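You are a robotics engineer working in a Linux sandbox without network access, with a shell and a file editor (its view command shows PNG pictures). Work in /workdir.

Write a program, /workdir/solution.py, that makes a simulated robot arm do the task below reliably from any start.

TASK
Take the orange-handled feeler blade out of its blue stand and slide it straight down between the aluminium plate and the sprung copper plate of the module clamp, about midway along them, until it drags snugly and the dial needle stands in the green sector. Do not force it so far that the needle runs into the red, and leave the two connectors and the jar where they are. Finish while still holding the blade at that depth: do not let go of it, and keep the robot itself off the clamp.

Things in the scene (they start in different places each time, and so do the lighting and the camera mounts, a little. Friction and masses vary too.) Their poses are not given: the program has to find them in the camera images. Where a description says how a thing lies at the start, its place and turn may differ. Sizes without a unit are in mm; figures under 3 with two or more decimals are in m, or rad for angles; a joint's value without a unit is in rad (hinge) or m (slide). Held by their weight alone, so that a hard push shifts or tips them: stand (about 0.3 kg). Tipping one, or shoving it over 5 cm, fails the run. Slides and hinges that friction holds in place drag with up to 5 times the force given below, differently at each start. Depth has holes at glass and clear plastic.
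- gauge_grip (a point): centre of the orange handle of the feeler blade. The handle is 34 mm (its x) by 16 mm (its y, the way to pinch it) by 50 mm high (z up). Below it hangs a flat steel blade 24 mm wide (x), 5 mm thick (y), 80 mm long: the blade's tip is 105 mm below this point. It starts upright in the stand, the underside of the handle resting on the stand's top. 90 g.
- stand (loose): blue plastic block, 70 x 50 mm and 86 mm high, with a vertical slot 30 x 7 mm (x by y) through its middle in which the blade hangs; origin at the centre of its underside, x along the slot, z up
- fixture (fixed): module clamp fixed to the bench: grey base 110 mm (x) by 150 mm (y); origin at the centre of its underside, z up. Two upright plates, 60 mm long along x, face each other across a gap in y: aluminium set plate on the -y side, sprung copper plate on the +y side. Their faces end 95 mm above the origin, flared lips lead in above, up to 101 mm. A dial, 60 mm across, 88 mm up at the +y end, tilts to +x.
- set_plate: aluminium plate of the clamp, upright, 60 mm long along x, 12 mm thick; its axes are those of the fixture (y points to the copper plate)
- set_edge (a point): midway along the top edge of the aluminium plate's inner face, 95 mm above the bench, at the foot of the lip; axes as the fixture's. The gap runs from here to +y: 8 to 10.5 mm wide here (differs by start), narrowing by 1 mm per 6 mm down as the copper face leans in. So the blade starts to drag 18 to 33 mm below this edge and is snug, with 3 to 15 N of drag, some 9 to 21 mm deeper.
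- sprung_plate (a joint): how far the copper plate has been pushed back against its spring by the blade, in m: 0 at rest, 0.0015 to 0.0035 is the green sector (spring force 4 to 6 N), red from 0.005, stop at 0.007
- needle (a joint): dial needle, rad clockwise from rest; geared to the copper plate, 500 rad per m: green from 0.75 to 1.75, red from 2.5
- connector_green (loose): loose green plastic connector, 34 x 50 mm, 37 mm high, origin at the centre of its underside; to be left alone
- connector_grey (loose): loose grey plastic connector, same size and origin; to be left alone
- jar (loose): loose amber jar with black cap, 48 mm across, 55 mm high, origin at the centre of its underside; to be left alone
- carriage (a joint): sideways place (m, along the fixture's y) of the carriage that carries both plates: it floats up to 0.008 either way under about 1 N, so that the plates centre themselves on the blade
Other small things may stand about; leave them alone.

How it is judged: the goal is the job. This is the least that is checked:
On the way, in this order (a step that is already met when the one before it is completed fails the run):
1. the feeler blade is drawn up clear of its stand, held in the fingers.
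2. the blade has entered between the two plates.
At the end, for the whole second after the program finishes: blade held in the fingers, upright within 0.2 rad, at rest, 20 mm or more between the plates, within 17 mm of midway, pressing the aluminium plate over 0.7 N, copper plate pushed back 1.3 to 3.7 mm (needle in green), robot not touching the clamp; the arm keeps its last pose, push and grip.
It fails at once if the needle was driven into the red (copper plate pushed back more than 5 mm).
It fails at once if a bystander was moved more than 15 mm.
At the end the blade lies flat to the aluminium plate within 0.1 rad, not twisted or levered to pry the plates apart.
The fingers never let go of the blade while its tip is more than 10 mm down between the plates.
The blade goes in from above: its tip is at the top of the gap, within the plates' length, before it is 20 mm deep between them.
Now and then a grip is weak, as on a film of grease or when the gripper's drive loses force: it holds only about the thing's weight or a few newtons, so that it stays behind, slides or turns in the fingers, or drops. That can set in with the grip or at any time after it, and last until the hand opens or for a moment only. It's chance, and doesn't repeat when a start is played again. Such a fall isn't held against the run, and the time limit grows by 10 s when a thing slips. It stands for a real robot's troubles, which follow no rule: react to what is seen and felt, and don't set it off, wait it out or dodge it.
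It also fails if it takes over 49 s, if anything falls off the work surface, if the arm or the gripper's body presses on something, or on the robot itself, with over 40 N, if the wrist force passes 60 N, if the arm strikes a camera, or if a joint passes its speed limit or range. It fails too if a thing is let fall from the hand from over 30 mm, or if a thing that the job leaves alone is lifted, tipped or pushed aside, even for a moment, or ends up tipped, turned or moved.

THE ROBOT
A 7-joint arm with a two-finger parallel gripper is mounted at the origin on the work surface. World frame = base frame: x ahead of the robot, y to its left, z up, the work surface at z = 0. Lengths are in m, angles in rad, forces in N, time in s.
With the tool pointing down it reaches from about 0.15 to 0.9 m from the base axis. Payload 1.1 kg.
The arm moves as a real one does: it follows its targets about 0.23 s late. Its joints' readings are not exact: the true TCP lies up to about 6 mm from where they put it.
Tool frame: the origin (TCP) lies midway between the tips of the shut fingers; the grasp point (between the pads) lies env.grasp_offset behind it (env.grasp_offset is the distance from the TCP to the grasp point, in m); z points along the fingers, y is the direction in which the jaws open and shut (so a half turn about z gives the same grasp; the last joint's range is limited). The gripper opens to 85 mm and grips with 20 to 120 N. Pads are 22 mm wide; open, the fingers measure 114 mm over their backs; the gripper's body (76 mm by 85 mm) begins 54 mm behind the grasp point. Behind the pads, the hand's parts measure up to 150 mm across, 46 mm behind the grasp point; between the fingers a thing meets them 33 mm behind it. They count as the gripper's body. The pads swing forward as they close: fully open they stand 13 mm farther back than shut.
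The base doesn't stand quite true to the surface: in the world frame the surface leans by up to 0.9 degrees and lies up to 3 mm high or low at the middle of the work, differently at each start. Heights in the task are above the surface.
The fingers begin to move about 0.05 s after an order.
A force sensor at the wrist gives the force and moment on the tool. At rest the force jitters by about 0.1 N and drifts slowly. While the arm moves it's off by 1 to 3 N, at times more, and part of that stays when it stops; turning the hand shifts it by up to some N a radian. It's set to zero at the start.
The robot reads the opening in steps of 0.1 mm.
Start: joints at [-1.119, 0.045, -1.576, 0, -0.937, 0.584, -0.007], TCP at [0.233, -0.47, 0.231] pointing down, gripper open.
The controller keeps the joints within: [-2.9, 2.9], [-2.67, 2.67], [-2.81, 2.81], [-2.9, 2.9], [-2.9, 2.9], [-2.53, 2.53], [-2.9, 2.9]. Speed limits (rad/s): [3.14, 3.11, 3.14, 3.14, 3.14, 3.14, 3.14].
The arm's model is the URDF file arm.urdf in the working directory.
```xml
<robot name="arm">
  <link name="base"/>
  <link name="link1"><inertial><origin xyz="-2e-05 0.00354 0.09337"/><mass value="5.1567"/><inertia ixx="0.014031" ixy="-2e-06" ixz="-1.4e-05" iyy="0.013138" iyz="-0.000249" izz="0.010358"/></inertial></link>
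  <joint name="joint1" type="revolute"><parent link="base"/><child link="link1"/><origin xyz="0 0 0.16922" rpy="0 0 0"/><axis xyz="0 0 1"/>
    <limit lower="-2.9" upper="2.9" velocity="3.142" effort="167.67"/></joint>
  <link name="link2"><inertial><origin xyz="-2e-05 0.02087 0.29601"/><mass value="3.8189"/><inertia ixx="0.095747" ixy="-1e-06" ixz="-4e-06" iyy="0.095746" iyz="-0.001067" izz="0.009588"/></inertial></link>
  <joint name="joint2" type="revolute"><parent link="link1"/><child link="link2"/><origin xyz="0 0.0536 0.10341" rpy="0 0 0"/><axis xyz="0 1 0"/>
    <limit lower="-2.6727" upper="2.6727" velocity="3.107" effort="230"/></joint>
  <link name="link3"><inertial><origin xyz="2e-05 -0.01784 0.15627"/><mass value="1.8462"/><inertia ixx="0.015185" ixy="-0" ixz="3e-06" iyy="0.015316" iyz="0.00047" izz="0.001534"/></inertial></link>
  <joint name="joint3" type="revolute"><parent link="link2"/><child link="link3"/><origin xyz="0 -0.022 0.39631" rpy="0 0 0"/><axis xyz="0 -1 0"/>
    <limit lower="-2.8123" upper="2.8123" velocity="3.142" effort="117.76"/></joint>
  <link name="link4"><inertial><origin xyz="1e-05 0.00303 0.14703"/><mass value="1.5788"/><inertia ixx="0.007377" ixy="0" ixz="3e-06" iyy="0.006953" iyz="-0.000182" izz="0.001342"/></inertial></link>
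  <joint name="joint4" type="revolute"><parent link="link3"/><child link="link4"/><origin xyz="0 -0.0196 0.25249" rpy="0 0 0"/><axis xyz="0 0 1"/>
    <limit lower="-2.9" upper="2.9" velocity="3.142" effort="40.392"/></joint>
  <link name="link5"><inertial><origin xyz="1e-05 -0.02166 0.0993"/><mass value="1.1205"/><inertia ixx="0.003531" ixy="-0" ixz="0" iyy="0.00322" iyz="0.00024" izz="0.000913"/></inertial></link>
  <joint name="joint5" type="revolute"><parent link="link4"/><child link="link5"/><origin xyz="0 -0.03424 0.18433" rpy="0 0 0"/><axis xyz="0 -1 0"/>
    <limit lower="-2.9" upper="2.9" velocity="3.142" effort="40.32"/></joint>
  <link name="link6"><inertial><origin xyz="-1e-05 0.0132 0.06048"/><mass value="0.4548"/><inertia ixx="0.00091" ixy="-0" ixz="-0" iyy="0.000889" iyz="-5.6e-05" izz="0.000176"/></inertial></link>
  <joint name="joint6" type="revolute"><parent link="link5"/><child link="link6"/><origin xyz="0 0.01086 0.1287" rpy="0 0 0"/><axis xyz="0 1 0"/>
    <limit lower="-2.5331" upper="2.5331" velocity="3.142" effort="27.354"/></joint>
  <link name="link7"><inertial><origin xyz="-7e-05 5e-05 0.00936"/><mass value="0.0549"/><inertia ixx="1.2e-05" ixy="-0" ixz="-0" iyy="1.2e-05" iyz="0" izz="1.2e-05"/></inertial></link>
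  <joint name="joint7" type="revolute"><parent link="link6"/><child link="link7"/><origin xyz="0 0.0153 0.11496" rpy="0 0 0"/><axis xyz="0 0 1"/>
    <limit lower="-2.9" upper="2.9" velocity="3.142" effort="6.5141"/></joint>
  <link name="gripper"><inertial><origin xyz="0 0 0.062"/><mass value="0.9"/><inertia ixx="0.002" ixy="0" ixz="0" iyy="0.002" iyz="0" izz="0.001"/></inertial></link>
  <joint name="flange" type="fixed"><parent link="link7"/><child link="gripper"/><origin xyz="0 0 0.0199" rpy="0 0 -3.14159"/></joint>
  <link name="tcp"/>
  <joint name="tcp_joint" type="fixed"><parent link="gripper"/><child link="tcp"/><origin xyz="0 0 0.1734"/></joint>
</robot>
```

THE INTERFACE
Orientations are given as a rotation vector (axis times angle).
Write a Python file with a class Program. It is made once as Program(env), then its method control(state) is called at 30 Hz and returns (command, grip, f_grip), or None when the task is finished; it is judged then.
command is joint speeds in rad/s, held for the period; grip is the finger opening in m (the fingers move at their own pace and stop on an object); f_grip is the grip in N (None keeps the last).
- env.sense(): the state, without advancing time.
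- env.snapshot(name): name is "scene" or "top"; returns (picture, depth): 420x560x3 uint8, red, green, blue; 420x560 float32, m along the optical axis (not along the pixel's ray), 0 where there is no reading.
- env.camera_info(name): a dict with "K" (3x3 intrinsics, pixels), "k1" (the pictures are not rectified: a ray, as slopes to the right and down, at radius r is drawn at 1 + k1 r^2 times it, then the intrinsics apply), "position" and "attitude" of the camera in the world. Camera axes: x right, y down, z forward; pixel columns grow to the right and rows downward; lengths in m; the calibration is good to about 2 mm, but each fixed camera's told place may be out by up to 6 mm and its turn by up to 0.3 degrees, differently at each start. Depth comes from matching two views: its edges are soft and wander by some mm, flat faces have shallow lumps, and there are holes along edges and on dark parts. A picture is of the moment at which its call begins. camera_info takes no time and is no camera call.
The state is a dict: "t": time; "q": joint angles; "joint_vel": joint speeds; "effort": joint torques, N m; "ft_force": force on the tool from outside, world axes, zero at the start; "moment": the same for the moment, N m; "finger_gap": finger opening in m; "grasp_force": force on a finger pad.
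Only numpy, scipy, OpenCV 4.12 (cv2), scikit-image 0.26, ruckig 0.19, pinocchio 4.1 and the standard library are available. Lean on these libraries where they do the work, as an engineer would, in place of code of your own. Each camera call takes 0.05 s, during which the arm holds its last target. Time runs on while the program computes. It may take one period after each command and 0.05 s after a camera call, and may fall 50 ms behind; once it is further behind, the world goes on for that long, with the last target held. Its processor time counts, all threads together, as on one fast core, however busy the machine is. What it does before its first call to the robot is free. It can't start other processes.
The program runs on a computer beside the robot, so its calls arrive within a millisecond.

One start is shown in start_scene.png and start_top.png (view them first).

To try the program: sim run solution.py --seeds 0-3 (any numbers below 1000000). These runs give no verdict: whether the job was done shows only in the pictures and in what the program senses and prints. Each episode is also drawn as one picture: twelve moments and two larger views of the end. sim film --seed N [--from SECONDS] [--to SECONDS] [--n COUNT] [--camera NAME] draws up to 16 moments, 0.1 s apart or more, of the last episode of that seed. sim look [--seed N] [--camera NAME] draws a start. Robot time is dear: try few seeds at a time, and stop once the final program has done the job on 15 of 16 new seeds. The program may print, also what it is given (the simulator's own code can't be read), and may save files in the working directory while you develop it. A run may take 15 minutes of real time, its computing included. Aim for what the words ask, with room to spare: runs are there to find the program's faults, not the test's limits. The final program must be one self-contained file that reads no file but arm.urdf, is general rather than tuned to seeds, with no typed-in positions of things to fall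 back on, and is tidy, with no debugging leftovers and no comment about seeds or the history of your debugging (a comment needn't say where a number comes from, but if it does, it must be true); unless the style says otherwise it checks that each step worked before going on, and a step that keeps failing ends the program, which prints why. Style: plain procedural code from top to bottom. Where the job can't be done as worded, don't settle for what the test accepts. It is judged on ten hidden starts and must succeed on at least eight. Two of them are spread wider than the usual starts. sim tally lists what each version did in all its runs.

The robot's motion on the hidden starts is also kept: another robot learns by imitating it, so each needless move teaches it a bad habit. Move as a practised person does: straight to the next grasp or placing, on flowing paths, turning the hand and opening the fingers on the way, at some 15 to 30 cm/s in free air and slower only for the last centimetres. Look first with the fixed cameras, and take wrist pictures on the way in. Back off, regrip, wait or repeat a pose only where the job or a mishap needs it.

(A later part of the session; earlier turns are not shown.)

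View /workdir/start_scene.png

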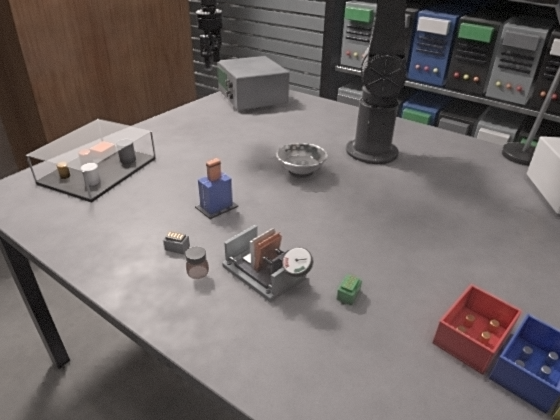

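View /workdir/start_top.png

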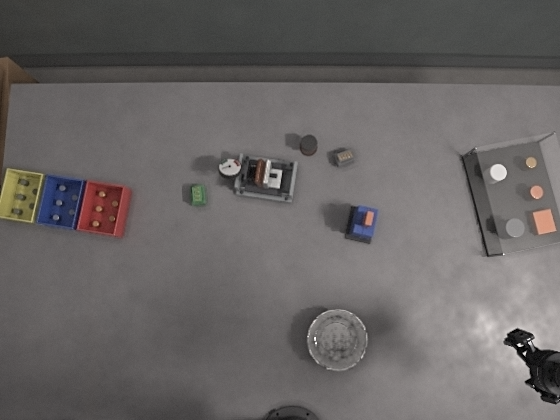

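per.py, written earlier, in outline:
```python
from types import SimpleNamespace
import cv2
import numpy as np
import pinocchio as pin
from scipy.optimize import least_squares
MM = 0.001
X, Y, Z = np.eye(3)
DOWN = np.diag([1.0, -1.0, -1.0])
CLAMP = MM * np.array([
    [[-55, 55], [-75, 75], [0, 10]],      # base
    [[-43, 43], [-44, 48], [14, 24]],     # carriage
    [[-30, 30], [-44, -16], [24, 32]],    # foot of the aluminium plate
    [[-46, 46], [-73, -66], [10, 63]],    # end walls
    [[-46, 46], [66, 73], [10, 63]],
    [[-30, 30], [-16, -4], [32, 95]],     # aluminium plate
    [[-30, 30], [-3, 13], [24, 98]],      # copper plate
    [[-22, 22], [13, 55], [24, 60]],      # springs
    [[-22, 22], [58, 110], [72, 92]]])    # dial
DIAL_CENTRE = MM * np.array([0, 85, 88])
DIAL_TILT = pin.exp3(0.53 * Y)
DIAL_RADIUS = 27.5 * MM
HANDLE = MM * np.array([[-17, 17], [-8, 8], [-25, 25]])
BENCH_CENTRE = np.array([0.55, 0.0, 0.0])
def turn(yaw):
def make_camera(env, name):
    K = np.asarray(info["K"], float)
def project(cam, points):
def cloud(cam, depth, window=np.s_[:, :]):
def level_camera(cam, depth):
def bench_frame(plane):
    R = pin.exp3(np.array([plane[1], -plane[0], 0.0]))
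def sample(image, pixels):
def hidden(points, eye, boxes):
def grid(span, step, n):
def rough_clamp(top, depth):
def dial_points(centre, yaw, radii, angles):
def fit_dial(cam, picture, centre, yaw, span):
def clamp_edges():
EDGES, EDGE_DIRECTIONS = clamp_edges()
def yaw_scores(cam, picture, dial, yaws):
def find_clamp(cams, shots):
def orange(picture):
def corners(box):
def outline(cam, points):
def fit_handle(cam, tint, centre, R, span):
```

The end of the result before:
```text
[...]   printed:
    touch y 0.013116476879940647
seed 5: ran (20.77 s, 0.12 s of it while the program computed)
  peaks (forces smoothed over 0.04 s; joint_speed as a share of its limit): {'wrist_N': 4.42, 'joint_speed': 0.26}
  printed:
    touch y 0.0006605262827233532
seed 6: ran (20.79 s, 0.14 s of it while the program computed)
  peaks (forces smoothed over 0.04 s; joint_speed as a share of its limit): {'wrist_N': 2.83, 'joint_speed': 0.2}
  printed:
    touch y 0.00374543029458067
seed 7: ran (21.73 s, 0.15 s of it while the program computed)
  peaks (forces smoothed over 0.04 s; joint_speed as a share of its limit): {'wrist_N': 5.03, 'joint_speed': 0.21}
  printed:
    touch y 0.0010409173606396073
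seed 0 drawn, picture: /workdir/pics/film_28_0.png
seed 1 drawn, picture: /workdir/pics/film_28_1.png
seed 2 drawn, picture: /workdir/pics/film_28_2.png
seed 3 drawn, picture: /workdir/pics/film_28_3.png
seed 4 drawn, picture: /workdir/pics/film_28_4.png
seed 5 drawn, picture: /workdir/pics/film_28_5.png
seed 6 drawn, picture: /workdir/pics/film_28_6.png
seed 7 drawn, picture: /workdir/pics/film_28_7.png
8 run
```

```bash
cd /workdir; cat > tl.py <<'E'
from per import *
import pickle,glob,lib
np.set_printoptions(precision=2,suppress=True,linewidth=220)
caps=[lib.load(i)['top_info']['position'][0] for i in range(18)]
TR=[pickle.load(open(f,'rb')) for f in glob.glob('data/tr_*')]
TR.sort(key=lambda d:caps.index(d['info']['top']['position'][0]))
for d in TR:
    d['id']=caps.index(d['info']['top']['position'][0]);env=SimpleNamespace(camera_info=lambda n:d['info'][n])
    d['C']=[make_camera(env,n) for n in('top','scene')]
    for c,s in zip(d['C'],d['snaps']['start']): level_camera(c,s[1])
E
cat > v10.py <<'E'
from tl import *
rows=[]
for d in TR:
    e=d['est'];R=turn(e['fy']);o=np.mean(e['o'],0);t0=d['snaps']['hover']['st']['t'];t1=d['snaps']['hover2']['st']['t']
    L=[l for l in d['log'] if t0+2.2<l['t']<t1-1.5]
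    print(d['id'],' '.join('%.1f:%.0f'%(((l['T'][:3,3]-o)@R)[1]*1000+19,100*(l['moment']-L[0]['moment'])@R[:,0]) for l in L[::5]))
    row=[];c=d['C'][1]
    for k in('above','hover'):
        s=d['snaps'][k];p=s['T'][:3,3];u,v=project(c,p+.04*Z).astype(int);w=np.s_[max(v-75,0):max(v-75,0)+150,u-45:u+45]
        de=s['scene'][1][w];z0=((p-c.eye)@c.R)[2];zc=cv2.applyColorMap(np.clip((de-z0+.13)/.2*255,0,255).astype(np.uint8),cv2.COLORMAP_TURBO);zc[de==0]=0
        row+=[((s['scene'][0][w][...,::-1]/255)**.6*255).astype(np.uint8),zc]
    rows.append(cv2.resize(np.hstack(row),None,fx=2.75,fy=2.75,interpolation=cv2.INTER_CUBIC))
cv2.imwrite('t.png',np.vstack([np.hstack(rows[k:k+2]) for k in range(0,8,2)]))
E
python3 v10.py
```

View /workdir/t.png

```text
0 -11.7:0 -11.7:0 -11.3:0 -9.9:-1 -8.1:1 -6.5:1 -5.4:0 -4.4:2 -3.3:0 -2.2:1 -1.2:-1 -0.1:1 1.0:0 1.5:-40
1 -12.4:0 -12.1:0 -11.7:2 -10.3:-1 -8.9:1 -7.8:0 -6.5:1 -5.3:1 -4.2:-14 -3.8:-83
2 -12.0:0 -12.0:2 -11.8:0 -10.4:-0 -8.3:2 -6.9:1 -5.8:-0 -4.8:-0 -3.7:-0 -2.7:0 -1.6:-0 -0.6:1 0.5:-0 1.6:0 2.6:1 3.7:1 4.9:1 5.9:1 7.0:2 8.1:2 9.1:-1 10.2:3 11.2:1 12.3:1 13.4:3 14.0:0
3 -12.3:0 -12.3:-1 -11.9:1 -10.4:-1 -8.9:-1 -7.8:-1 -6.8:-1 -5.8:-1 -4.6:-2 -3.6:-1 -2.6:-2 -1.3:-2 -0.3:-3 0.7:-22 1.1:-87
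4 -12.1:0 -12.1:1 -11.7:-0 -10.1:0 -8.6:1 -7.4:1 -6.4:-1 -5.4:0 -4.5:1 -3.4:1 -2.3:1 -1.3:1 -0.3:1 0.7:1 1.7:-26 2.1:-90
5 -11.6:0 -11.6:2 -11.6:-1 -10.3:0 -7.9:2 -6.7:0 -5.6:-1 -4.5:-1 -3.5:-1 -2.5:1 -1.4:-0 -0.4:-0 0.7:0 1.7:0 2.8:2 3.9:0 4.9:-1 6.0:0 7.0:1 8.1:-1 9.1:-1 10.2:-1 11.2:-0 12.3:-0 13.3:-0 13.8:0
6 -12.3:0 -12.2:-2 -11.2:1 -9.8:2 -8.5:0 -7.5:1 -6.5:-1 -5.4:1 -4.3:1 -3.3:2 -2.2:-0 -1.2:-1 -0.2:-0 0.9:-2 1.5:-108
7 -11.6:0 -11.8:-1 -11.6:-1 -10.1:-1 -8.7:0 -7.4:1 -6.1:2 -5.0:-0 -4.1:1 -3.1:-2 -2.1:-2 -1.2:0 -0.2:-1 0.8:1 1.8:1 2.8:1 3.7:-37 4.0:-73
```

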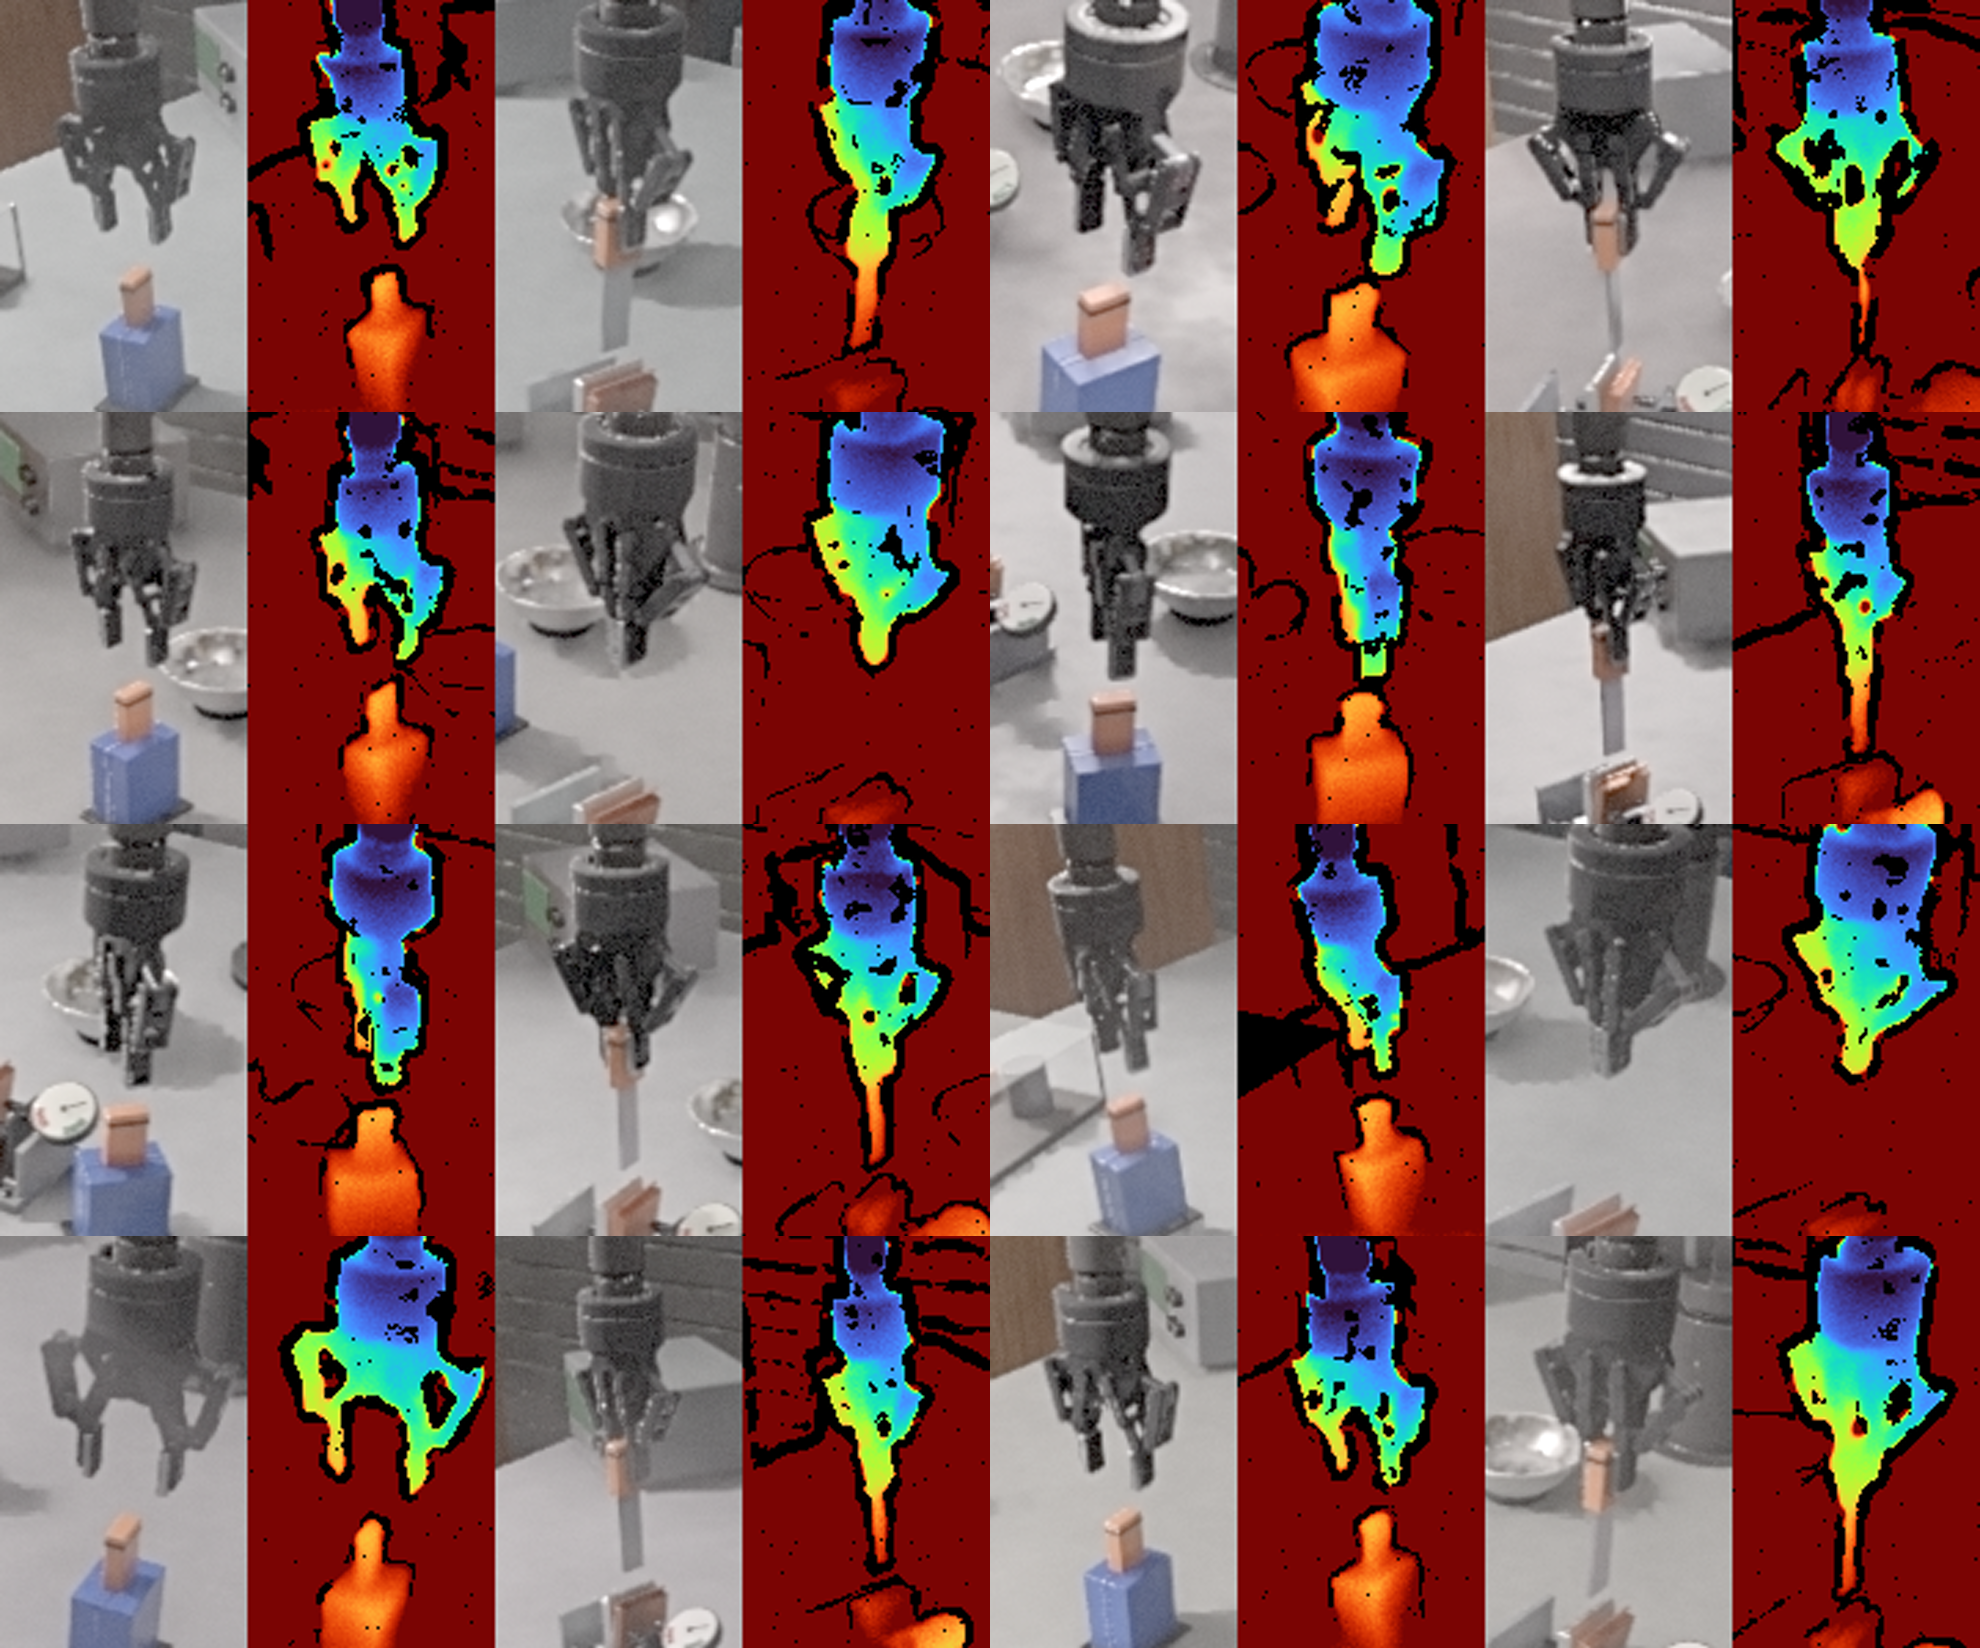

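```bash
cd /workdir; cat > v11.py <<'E'
from tl import *
for d in TR:
    t0=d['snaps']['around']['st']['t'];t1=d['snaps']['hover']['st']['t']
    if d['id'] in(2,5):
      for l in d['log'][::3]:
        if t0<l['t']<t1: print(d['id'],'%.2f'%l['t'],l['T'][:3,3]*1000,l['ft_force'],l['moment']*10,'%.1f %.1f'%(l['finger_gap']*1000,l['grasp_force']))
    else: print(d['id'],[(k,d['snaps'][k]['st']['ft_force'],d['snaps'][k]['st']['finger_gap']) for k in('around','shut','lifted')],min(l['grasp_force'] for l in d['log'] if l['t']>t0+.6))
E
python3 v11.py
```

View /workdir/pics/film_28_2.png

View /workdir/pics/film_28_4.png

```text
0 [('around', array([-2.06, -0.65, -0.71]), 0.049932), ('shut', array([-1.55, -1.26, -1.13]), 0.015768), ('lifted', array([-2.  , -0.55, -1.35]), 0.015768)] 16.892870664596558
1 [('around', array([0.56, 0.87, 0.45]), 0.049932), ('shut', array([0.1 , 0.79, 4.84]), 0.01533), ('lifted', array([ 0.13,  0.47, -1.1 ]), 0.01533)] 59.1196346282959
2 4.38 [483.5  -65.13  93.09] [0.42 0.05 0.46] [-0.2   0.12  0.01] 44.1 0.0
2 4.48 [483.45 -65.13  93.01] [0.28 0.18 0.56] [-0.11  0.06  0.04] 29.2 0.0
2 4.58 [483.52 -65.13  93.08] [-1.87  0.92  3.77] [-0.3   3.38  0.06] 15.3 59.0
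2 4.68 [483.64 -65.16  93.06] [-0.68  0.05  6.5 ] [-0.3   2.31  0.22] 15.3 59.5
2 4.78 [483.65 -65.18  93.03] [ 0.37 -0.7   3.38] [-3.41  0.34  0.19] 15.3 59.4
2 4.88 [483.6  -65.17  92.98] [ 0.44 -0.31 -0.44] [-1.29  0.25  0.01] 15.9 9.5
2 5.03 [483.6  -65.17  92.98] [ 0.07 -0.21 -0.54] [-1.61  0.29 -0.06] 15.9 7.5
2 5.13 [483.6  -65.16  92.98] [ 0.38 -0.3  -0.37] [-1.37  0.43  0.19] 15.9 7.5
2 5.23 [483.59 -65.16  92.99] [ 0.98 -0.28 -0.58] [-1.54 -0.18  0.22] 15.9 7.5
2 5.33 [480.78 -64.64  96.71] [-0.37 -0.41 -2.32] [-2.21  0.4   0.08] 15.9 7.4
2 5.43 [481.42 -64.52 108.75] [-0.58  0.24 -0.58] [-1.97  0.31  0.14] 15.9 5.0
2 5.53 [483.24 -64.53 124.22] [-1.39 -0.04 -0.43] [-1.26  0.05  0.12] 15.8 5.8
2 5.63 [483.97 -64.37 139.71] [-0.34  0.44 -0.01] [-0.19 -0.15  0.01] 8.8 0.0
2 5.73 [484.16 -64.13 154.86] [ 0.86 -0.86  0.18] [-0.   -0.01 -0.16] 0.0 0.0
2 5.83 [484.1  -63.96 169.77] [0.41 0.84 0.05] [-0.07  0.04  0.02] 0.0 0.0
2 5.93 [484.01 -64.17 184.58] [-0.75 -1.64 -1.08] [0.03 0.06 0.01] 0.0 0.0
2 6.03 [484.12 -64.46 198.33] [-0.93  0.95  1.39] [-0.1   0.09 -0.09] 0.0 0.0
2 6.13 [484.22 -64.69 208.48] [-0.11 -0.16  0.28] [-0.18  0.    0.  ] 0.0 0.0
2 6.23 [483.89 -64.76 213.77] [ 0.27 -0.08  0.19] [-0.16 -0.04 -0.05] 0.0 0.0
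2 6.33 [483.37 -64.74 215.82] [ 0.53 -0.13 -0.36] [0.11 0.25 0.05] 0.0 0.0
2 6.43 [483.1  -64.72 216.65] [ 0.37 -0.15 -0.22] [0.08 0.07 0.08] 0.0 0.0
2 6.58 [483.1  -64.73 217.32] [ 0.15 -0.25 -0.49] [-0.06 -0.02 -0.13] 0.0 0.0
2 6.68 [483.33 -64.76 217.68] [-0.25  0.15 -0.91] [-0.11  0.13 -0.04] 0.0 0.0
2 6.78 [484.91 -63.45 219.23] [ 0.3  -0.49 -0.5 ] [-0.47  0.27  0.04] 0.0 0.0
2 6.88 [490.43 -56.51 219.69] [ 0.59 -0.84  1.41] [-0.55  0.31 -0.04] 0.0 0.0
2 6.98 [499.62 -43.34 218.89] [ 0.74 -1.25  0.88] [-0.52  0.09 -0.03] 0.0 0.0
2 7.08 [510.03 -24.7  218.27] [-0.12  0.19  0.63] [-0.4   0.1   0.07] 0.0 0.0
2 7.18 [521.17  -2.58 217.87] [ 0.52 -0.37  0.3 ] [-0.24  0.1   0.03] 0.0 0.0
2 7.28 [532.52  21.23 217.51] [-0.27 -1.03  1.91] [-0.11  0.02 -0.01] 0.0 0.0
2 7.38 [543.91  45.77 217.13] [-1.1   0.18 -0.22] [-0.08  0.2  -0.03] 0.0 0.0
2 7.48 [555.31  70.62 216.76] [ 0.56 -0.61 -0.1 ] [-0.07  0.03 -0.07] 0.0 0.0
2 7.58 [566.69  95.5  216.38] [ 0.99 -0.77  1.71] [-0.07  0.19 -0.06] 0.0 0.0
2 7.68 [578.02 119.33 215.97] [ 0.34 -1.11  0.63] [ 0.11 -0.08  0.08] 0.0 0.0
2 7.78 [589.02 139.61 215.45] [-1.68  0.74 -1.17] [ 0.23 -0.12 -0.08] 0.0 0.0
2 7.88 [598.21 154.1  214.7 ] [-0.51 -0.82  0.5 ] [ 0.38 -0.11  0.12] 0.0 0.0
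2 8.03 [605.67 163.94 213.17] [0.05 0.61 0.29] [ 0.05 -0.17 -0.  ] 0.0 0.0
2 8.13 [607.44 166.13 212.69] [-0.06  0.28  0.39] [-0.17 -0.14  0.05] 0.0 0.0
2 8.23 [608.34 167.15 212.61] [-0.18  0.15  0.14] [-0.04 -0.03  0.05] 0.0 0.0
2 8.33 [608.79 167.72 212.53] [-0.18 -0.02 -0.2 ] [ 0.01  0.09 -0.1 ] 0.0 0.0
2 8.43 [609.01 168.08 212.39] [ 0.06 -0.09 -0.03] [-0.05  0.    0.13] 0.0 0.0
2 8.53 [609.11 168.32 212.24] [0.04 0.15 0.1 ] [-0.02 -0.04  0.08] 0.0 0.0
3 [('around', array([ 0.27, -0.25,  0.51]), 0.049932), ('shut', array([-0.4 , -0.35,  4.91]), 0.01533), ('lifted', array([ 0.2 , -0.55, -0.99]), 0.015184)] 6.093142032623291
4 [('around', array([-0.55,  0.13, -0.08]), 0.049932), ('shut', array([0.05, 0.61, 0.25]), 0.01533), ('lifted', array([-0.11, -0.38, -1.36]), 0.01533)] 60.98606586456299
5 4.27 [ 606.68 -294.41   93.24] [ 0.86 -0.02 -0.11] [ 0.08 -0.38  0.17] 44.1 0.0
5 4.37 [ 606.65 -294.4    93.15] [ 0.9  -0.21  0.01] [-0.06 -0.37 -0.12] 29.2 0.0
5 4.47 [ 606.85 -294.23   93.21] [-1.08 -1.41  1.23] [-7.37  2.86  0.35] 15.3 61.6
5 4.57 [ 606.97 -294.29   93.21] [ 0.67 -0.29  3.52] [-1.07  0.52  0.12] 15.3 61.3
5 4.67 [ 606.97 -294.29   93.21] [ 0.56 -0.49  3.26] [-1.35  0.82 -0.03] 15.3 61.3
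5 4.77 [ 606.98 -294.29   93.2 ] [ 0.48 -0.41  3.54] [-1.43  0.77  0.25] 15.3 61.3
5 4.92 [ 606.98 -294.29   93.21] [ 0.8  -0.23  3.48] [-1.44  0.68  0.17] 15.3 61.3
5 5.02 [ 606.98 -294.29   93.21] [ 0.56 -0.38  3.6 ] [-1.31  0.73  0.08] 15.3 61.3
5 5.12 [ 606.98 -294.28   93.19] [ 0.93 -0.26  2.75] [-0.31 -0.15 -0.1 ] 15.3 61.2
5 5.22 [ 604.82 -293.26   95.49] [ 1.53 -0.49 -2.34] [-0.95 -0.    0.08] 15.9 9.4
5 5.32 [ 604.75 -293.32  107.04] [ 1.12  0.01 -0.62] [ 0.03 -0.43 -0.02] 15.9 5.8
5 5.42 [ 606.26 -294.2   123.39] [ 0.26  0.34 -1.06] [ 0.4  -0.57  0.09] 15.8 4.5
5 5.52 [ 606.98 -294.71  139.66] [ 1.3   0.37 -1.3 ] [ 0.1  -0.32  0.04] 5.4 0.0
5 5.62 [ 607.01 -294.85  155.03] [1.28 0.37 0.13] [-0.08 -0.3   0.04] 0.0 0.0
5 5.72 [ 606.84 -294.9   169.93] [ 1.23 -0.93  1.58] [ 0.26 -0.44 -0.02] 0.0 0.0
5 5.82 [ 606.72 -294.98  184.72] [ 0.34 -1.29  0.86] [ 0.05 -0.3  -0.11] 0.0 0.0
5 5.92 [ 606.81 -295.13  198.5 ] [ 0.33 -0.92 -0.33] [ 0.08 -0.2   0.08] 0.0 0.0
5 6.02 [ 606.89 -295.27  208.72] [ 1.24 -0.08  0.84] [ 0.06 -0.49  0.01] 0.0 0.0
5 6.12 [ 606.64 -295.18  214.  ] [ 0.7  -0.26 -0.28] [ 0.09 -0.44 -0.06] 0.0 0.0
5 6.22 [ 606.21 -294.99  215.93] [ 1.35 -0.03  0.11] [-0.1  -0.41 -0.02] 0.0 0.0
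5 6.32 [ 605.98 -294.89  216.68] [ 0.77 -0.51  0.23] [-0.01 -0.33 -0.01] 0.0 0.0
5 6.47 [ 605.98 -294.89  217.36] [ 0.72 -0.58 -0.01] [-0.13 -0.26  0.1 ] 0.0 0.0
5 6.57 [ 605.93 -294.8   217.84] [ 0.84 -0.23  0.1 ] [-0.26 -0.19  0.08] 0.0 0.0
5 6.67 [ 606.28 -292.99  219.72] [ 1.28 -1.25  0.28] [-0.59 -0.45  0.08] 0.0 0.0
5 6.77 [ 605.66 -286.    220.07] [ 0.97 -0.61 -0.69] [-0.5  -0.28 -0.04] 0.0 0.0
5 6.87 [ 604.5  -272.34  218.8 ] [ 0.83 -0.57 -0.83] [-0.52 -0.43  0.13] 0.0 0.0
5 6.97 [ 603.51 -252.83  217.94] [ 2.76 -0.75  0.06] [-0.39 -0.53  0.07] 0.0 0.0
5 7.07 [ 602.71 -230.29  217.79] [ 0.05 -1.63  0.34] [-0.22 -0.26  0.1 ] 0.0 0.0
5 7.17 [ 601.94 -206.45  217.76] [ 0.91 -0.71 -0.26] [ 0.03 -0.42  0.11] 0.0 0.0
5 7.27 [ 601.06 -182.01  217.6 ] [0.96 0.53 0.94] [-0.12 -0.5   0.08] 0.0 0.0
5 7.37 [ 600.13 -157.34  217.38] [ 1.27 -0.71 -0.26] [-0.07 -0.23 -0.06] 0.0 0.0
5 7.47 [ 599.17 -132.58  217.12] [1.23 0.77 0.51] [-0.17 -0.28  0.06] 0.0 0.0
5 7.57 [ 598.22 -107.8   216.86] [ 0.88 -0.82  1.16] [-0.17 -0.34  0.07] 0.0 0.0
5 7.67 [597.27 -83.01 216.61] [1.74 1.44 0.35] [-0.12 -0.37  0.11] 0.0 0.0
5 7.77 [596.33 -58.22 216.35] [ 1.49 -1.73  1.1 ] [ 0.1  -0.49  0.03] 0.0 0.0
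5 7.87 [595.4  -33.44 216.1 ] [2.78 0.45 1.37] [-0.06 -0.39  0.1 ] 0.0 0.0
5 7.97 [594.5   -8.65 215.85] [ 1.09  0.92 -0.41] [-0.05 -0.36  0.03] 0.0 0.0
5 8.07 [593.6   16.12 215.61] [ 0.45 -1.74 -0.83] [ 0.04 -0.42 -0.08] 0.0 0.0
5 8.17 [592.38  40.87 215.58] [ 0.71 -2.43  0.15] [-0.   -0.38  0.09] 0.0 0.0
5 8.27 [590.13  65.76 215.59] [1.18 0.11 0.99] [ 0.11 -0.47  0.17] 0.0 0.0
5 8.37 [588.1   90.51 215.08] [-0.52  0.74 -0.02] [ 0.01 -0.34  0.09] 0.0 0.0
5 8.47 [587.21 115.35 214.82] [-0.83  1.12  0.51] [-0.14 -0.23  0.03] 0.0 0.0
5 8.57 [586.36 140.19 214.64] [-0.97 -0.2  -1.09] [ 0.   -0.33  0.14] 0.0 0.0
5 8.67 [585.47 164.39 214.41] [ 2.12  0.67 -0.05] [ 0.22 -0.34 -0.  ] 0.0 0.0
5 8.77 [584.45 185.76 214.11] [ 1.91  1.12 -0.24] [ 0.47 -0.42 -0.05] 0.0 0.0
5 8.87 [583.48 201.93 213.79] [0.64 0.52 0.21] [ 0.37 -0.18 -0.08] 0.0 0.0
5 9.02 [583.42 214.76 212.98] [ 1.2   0.13 -0.29] [ 0.27 -0.29  0.08] 0.0 0.0
5 9.12 [583.59 217.63 212.46] [ 1.01 -0.67  0.75] [ 0.14 -0.2   0.  ] 0.0 0.0
5 9.22 [583.8  218.9  212.22] [0.99 0.09 0.6 ] [ 0.09 -0.33 -0.03] 0.0 0.0
5 9.32 [583.92 219.6  212.13] [ 0.76 -0.04  0.08] [ 0.06 -0.22  0.16] 0.0 0.0
5 9.42 [583.96 220.07 212.08] [0.6  0.06 0.04] [ 0.08 -0.3   0.04] 0.0 0.0
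5 9.52 [583.95 220.39 212.05] [ 0.95 -0.28  0.38] [-0.11 -0.29  0.1 ] 0.0 0.0
6 [('around', array([-0.48, -0.09,  0.46]), 0.049932), ('shut', array([-1.5 , -0.63,  5.1 ]), 0.01533), ('lifted', array([-0.21,  0.76, -0.97]), 0.01533)] 58.548628091812134
7 [('around', array([-1.23, -0.06, -0.4 ]), 0.049932), ('shut', array([-1.07, -0.55,  0.06]), 0.01533), ('lifted', array([-1.03,  0.21, -0.94]), 0.01533)] 60.98455309867859
```

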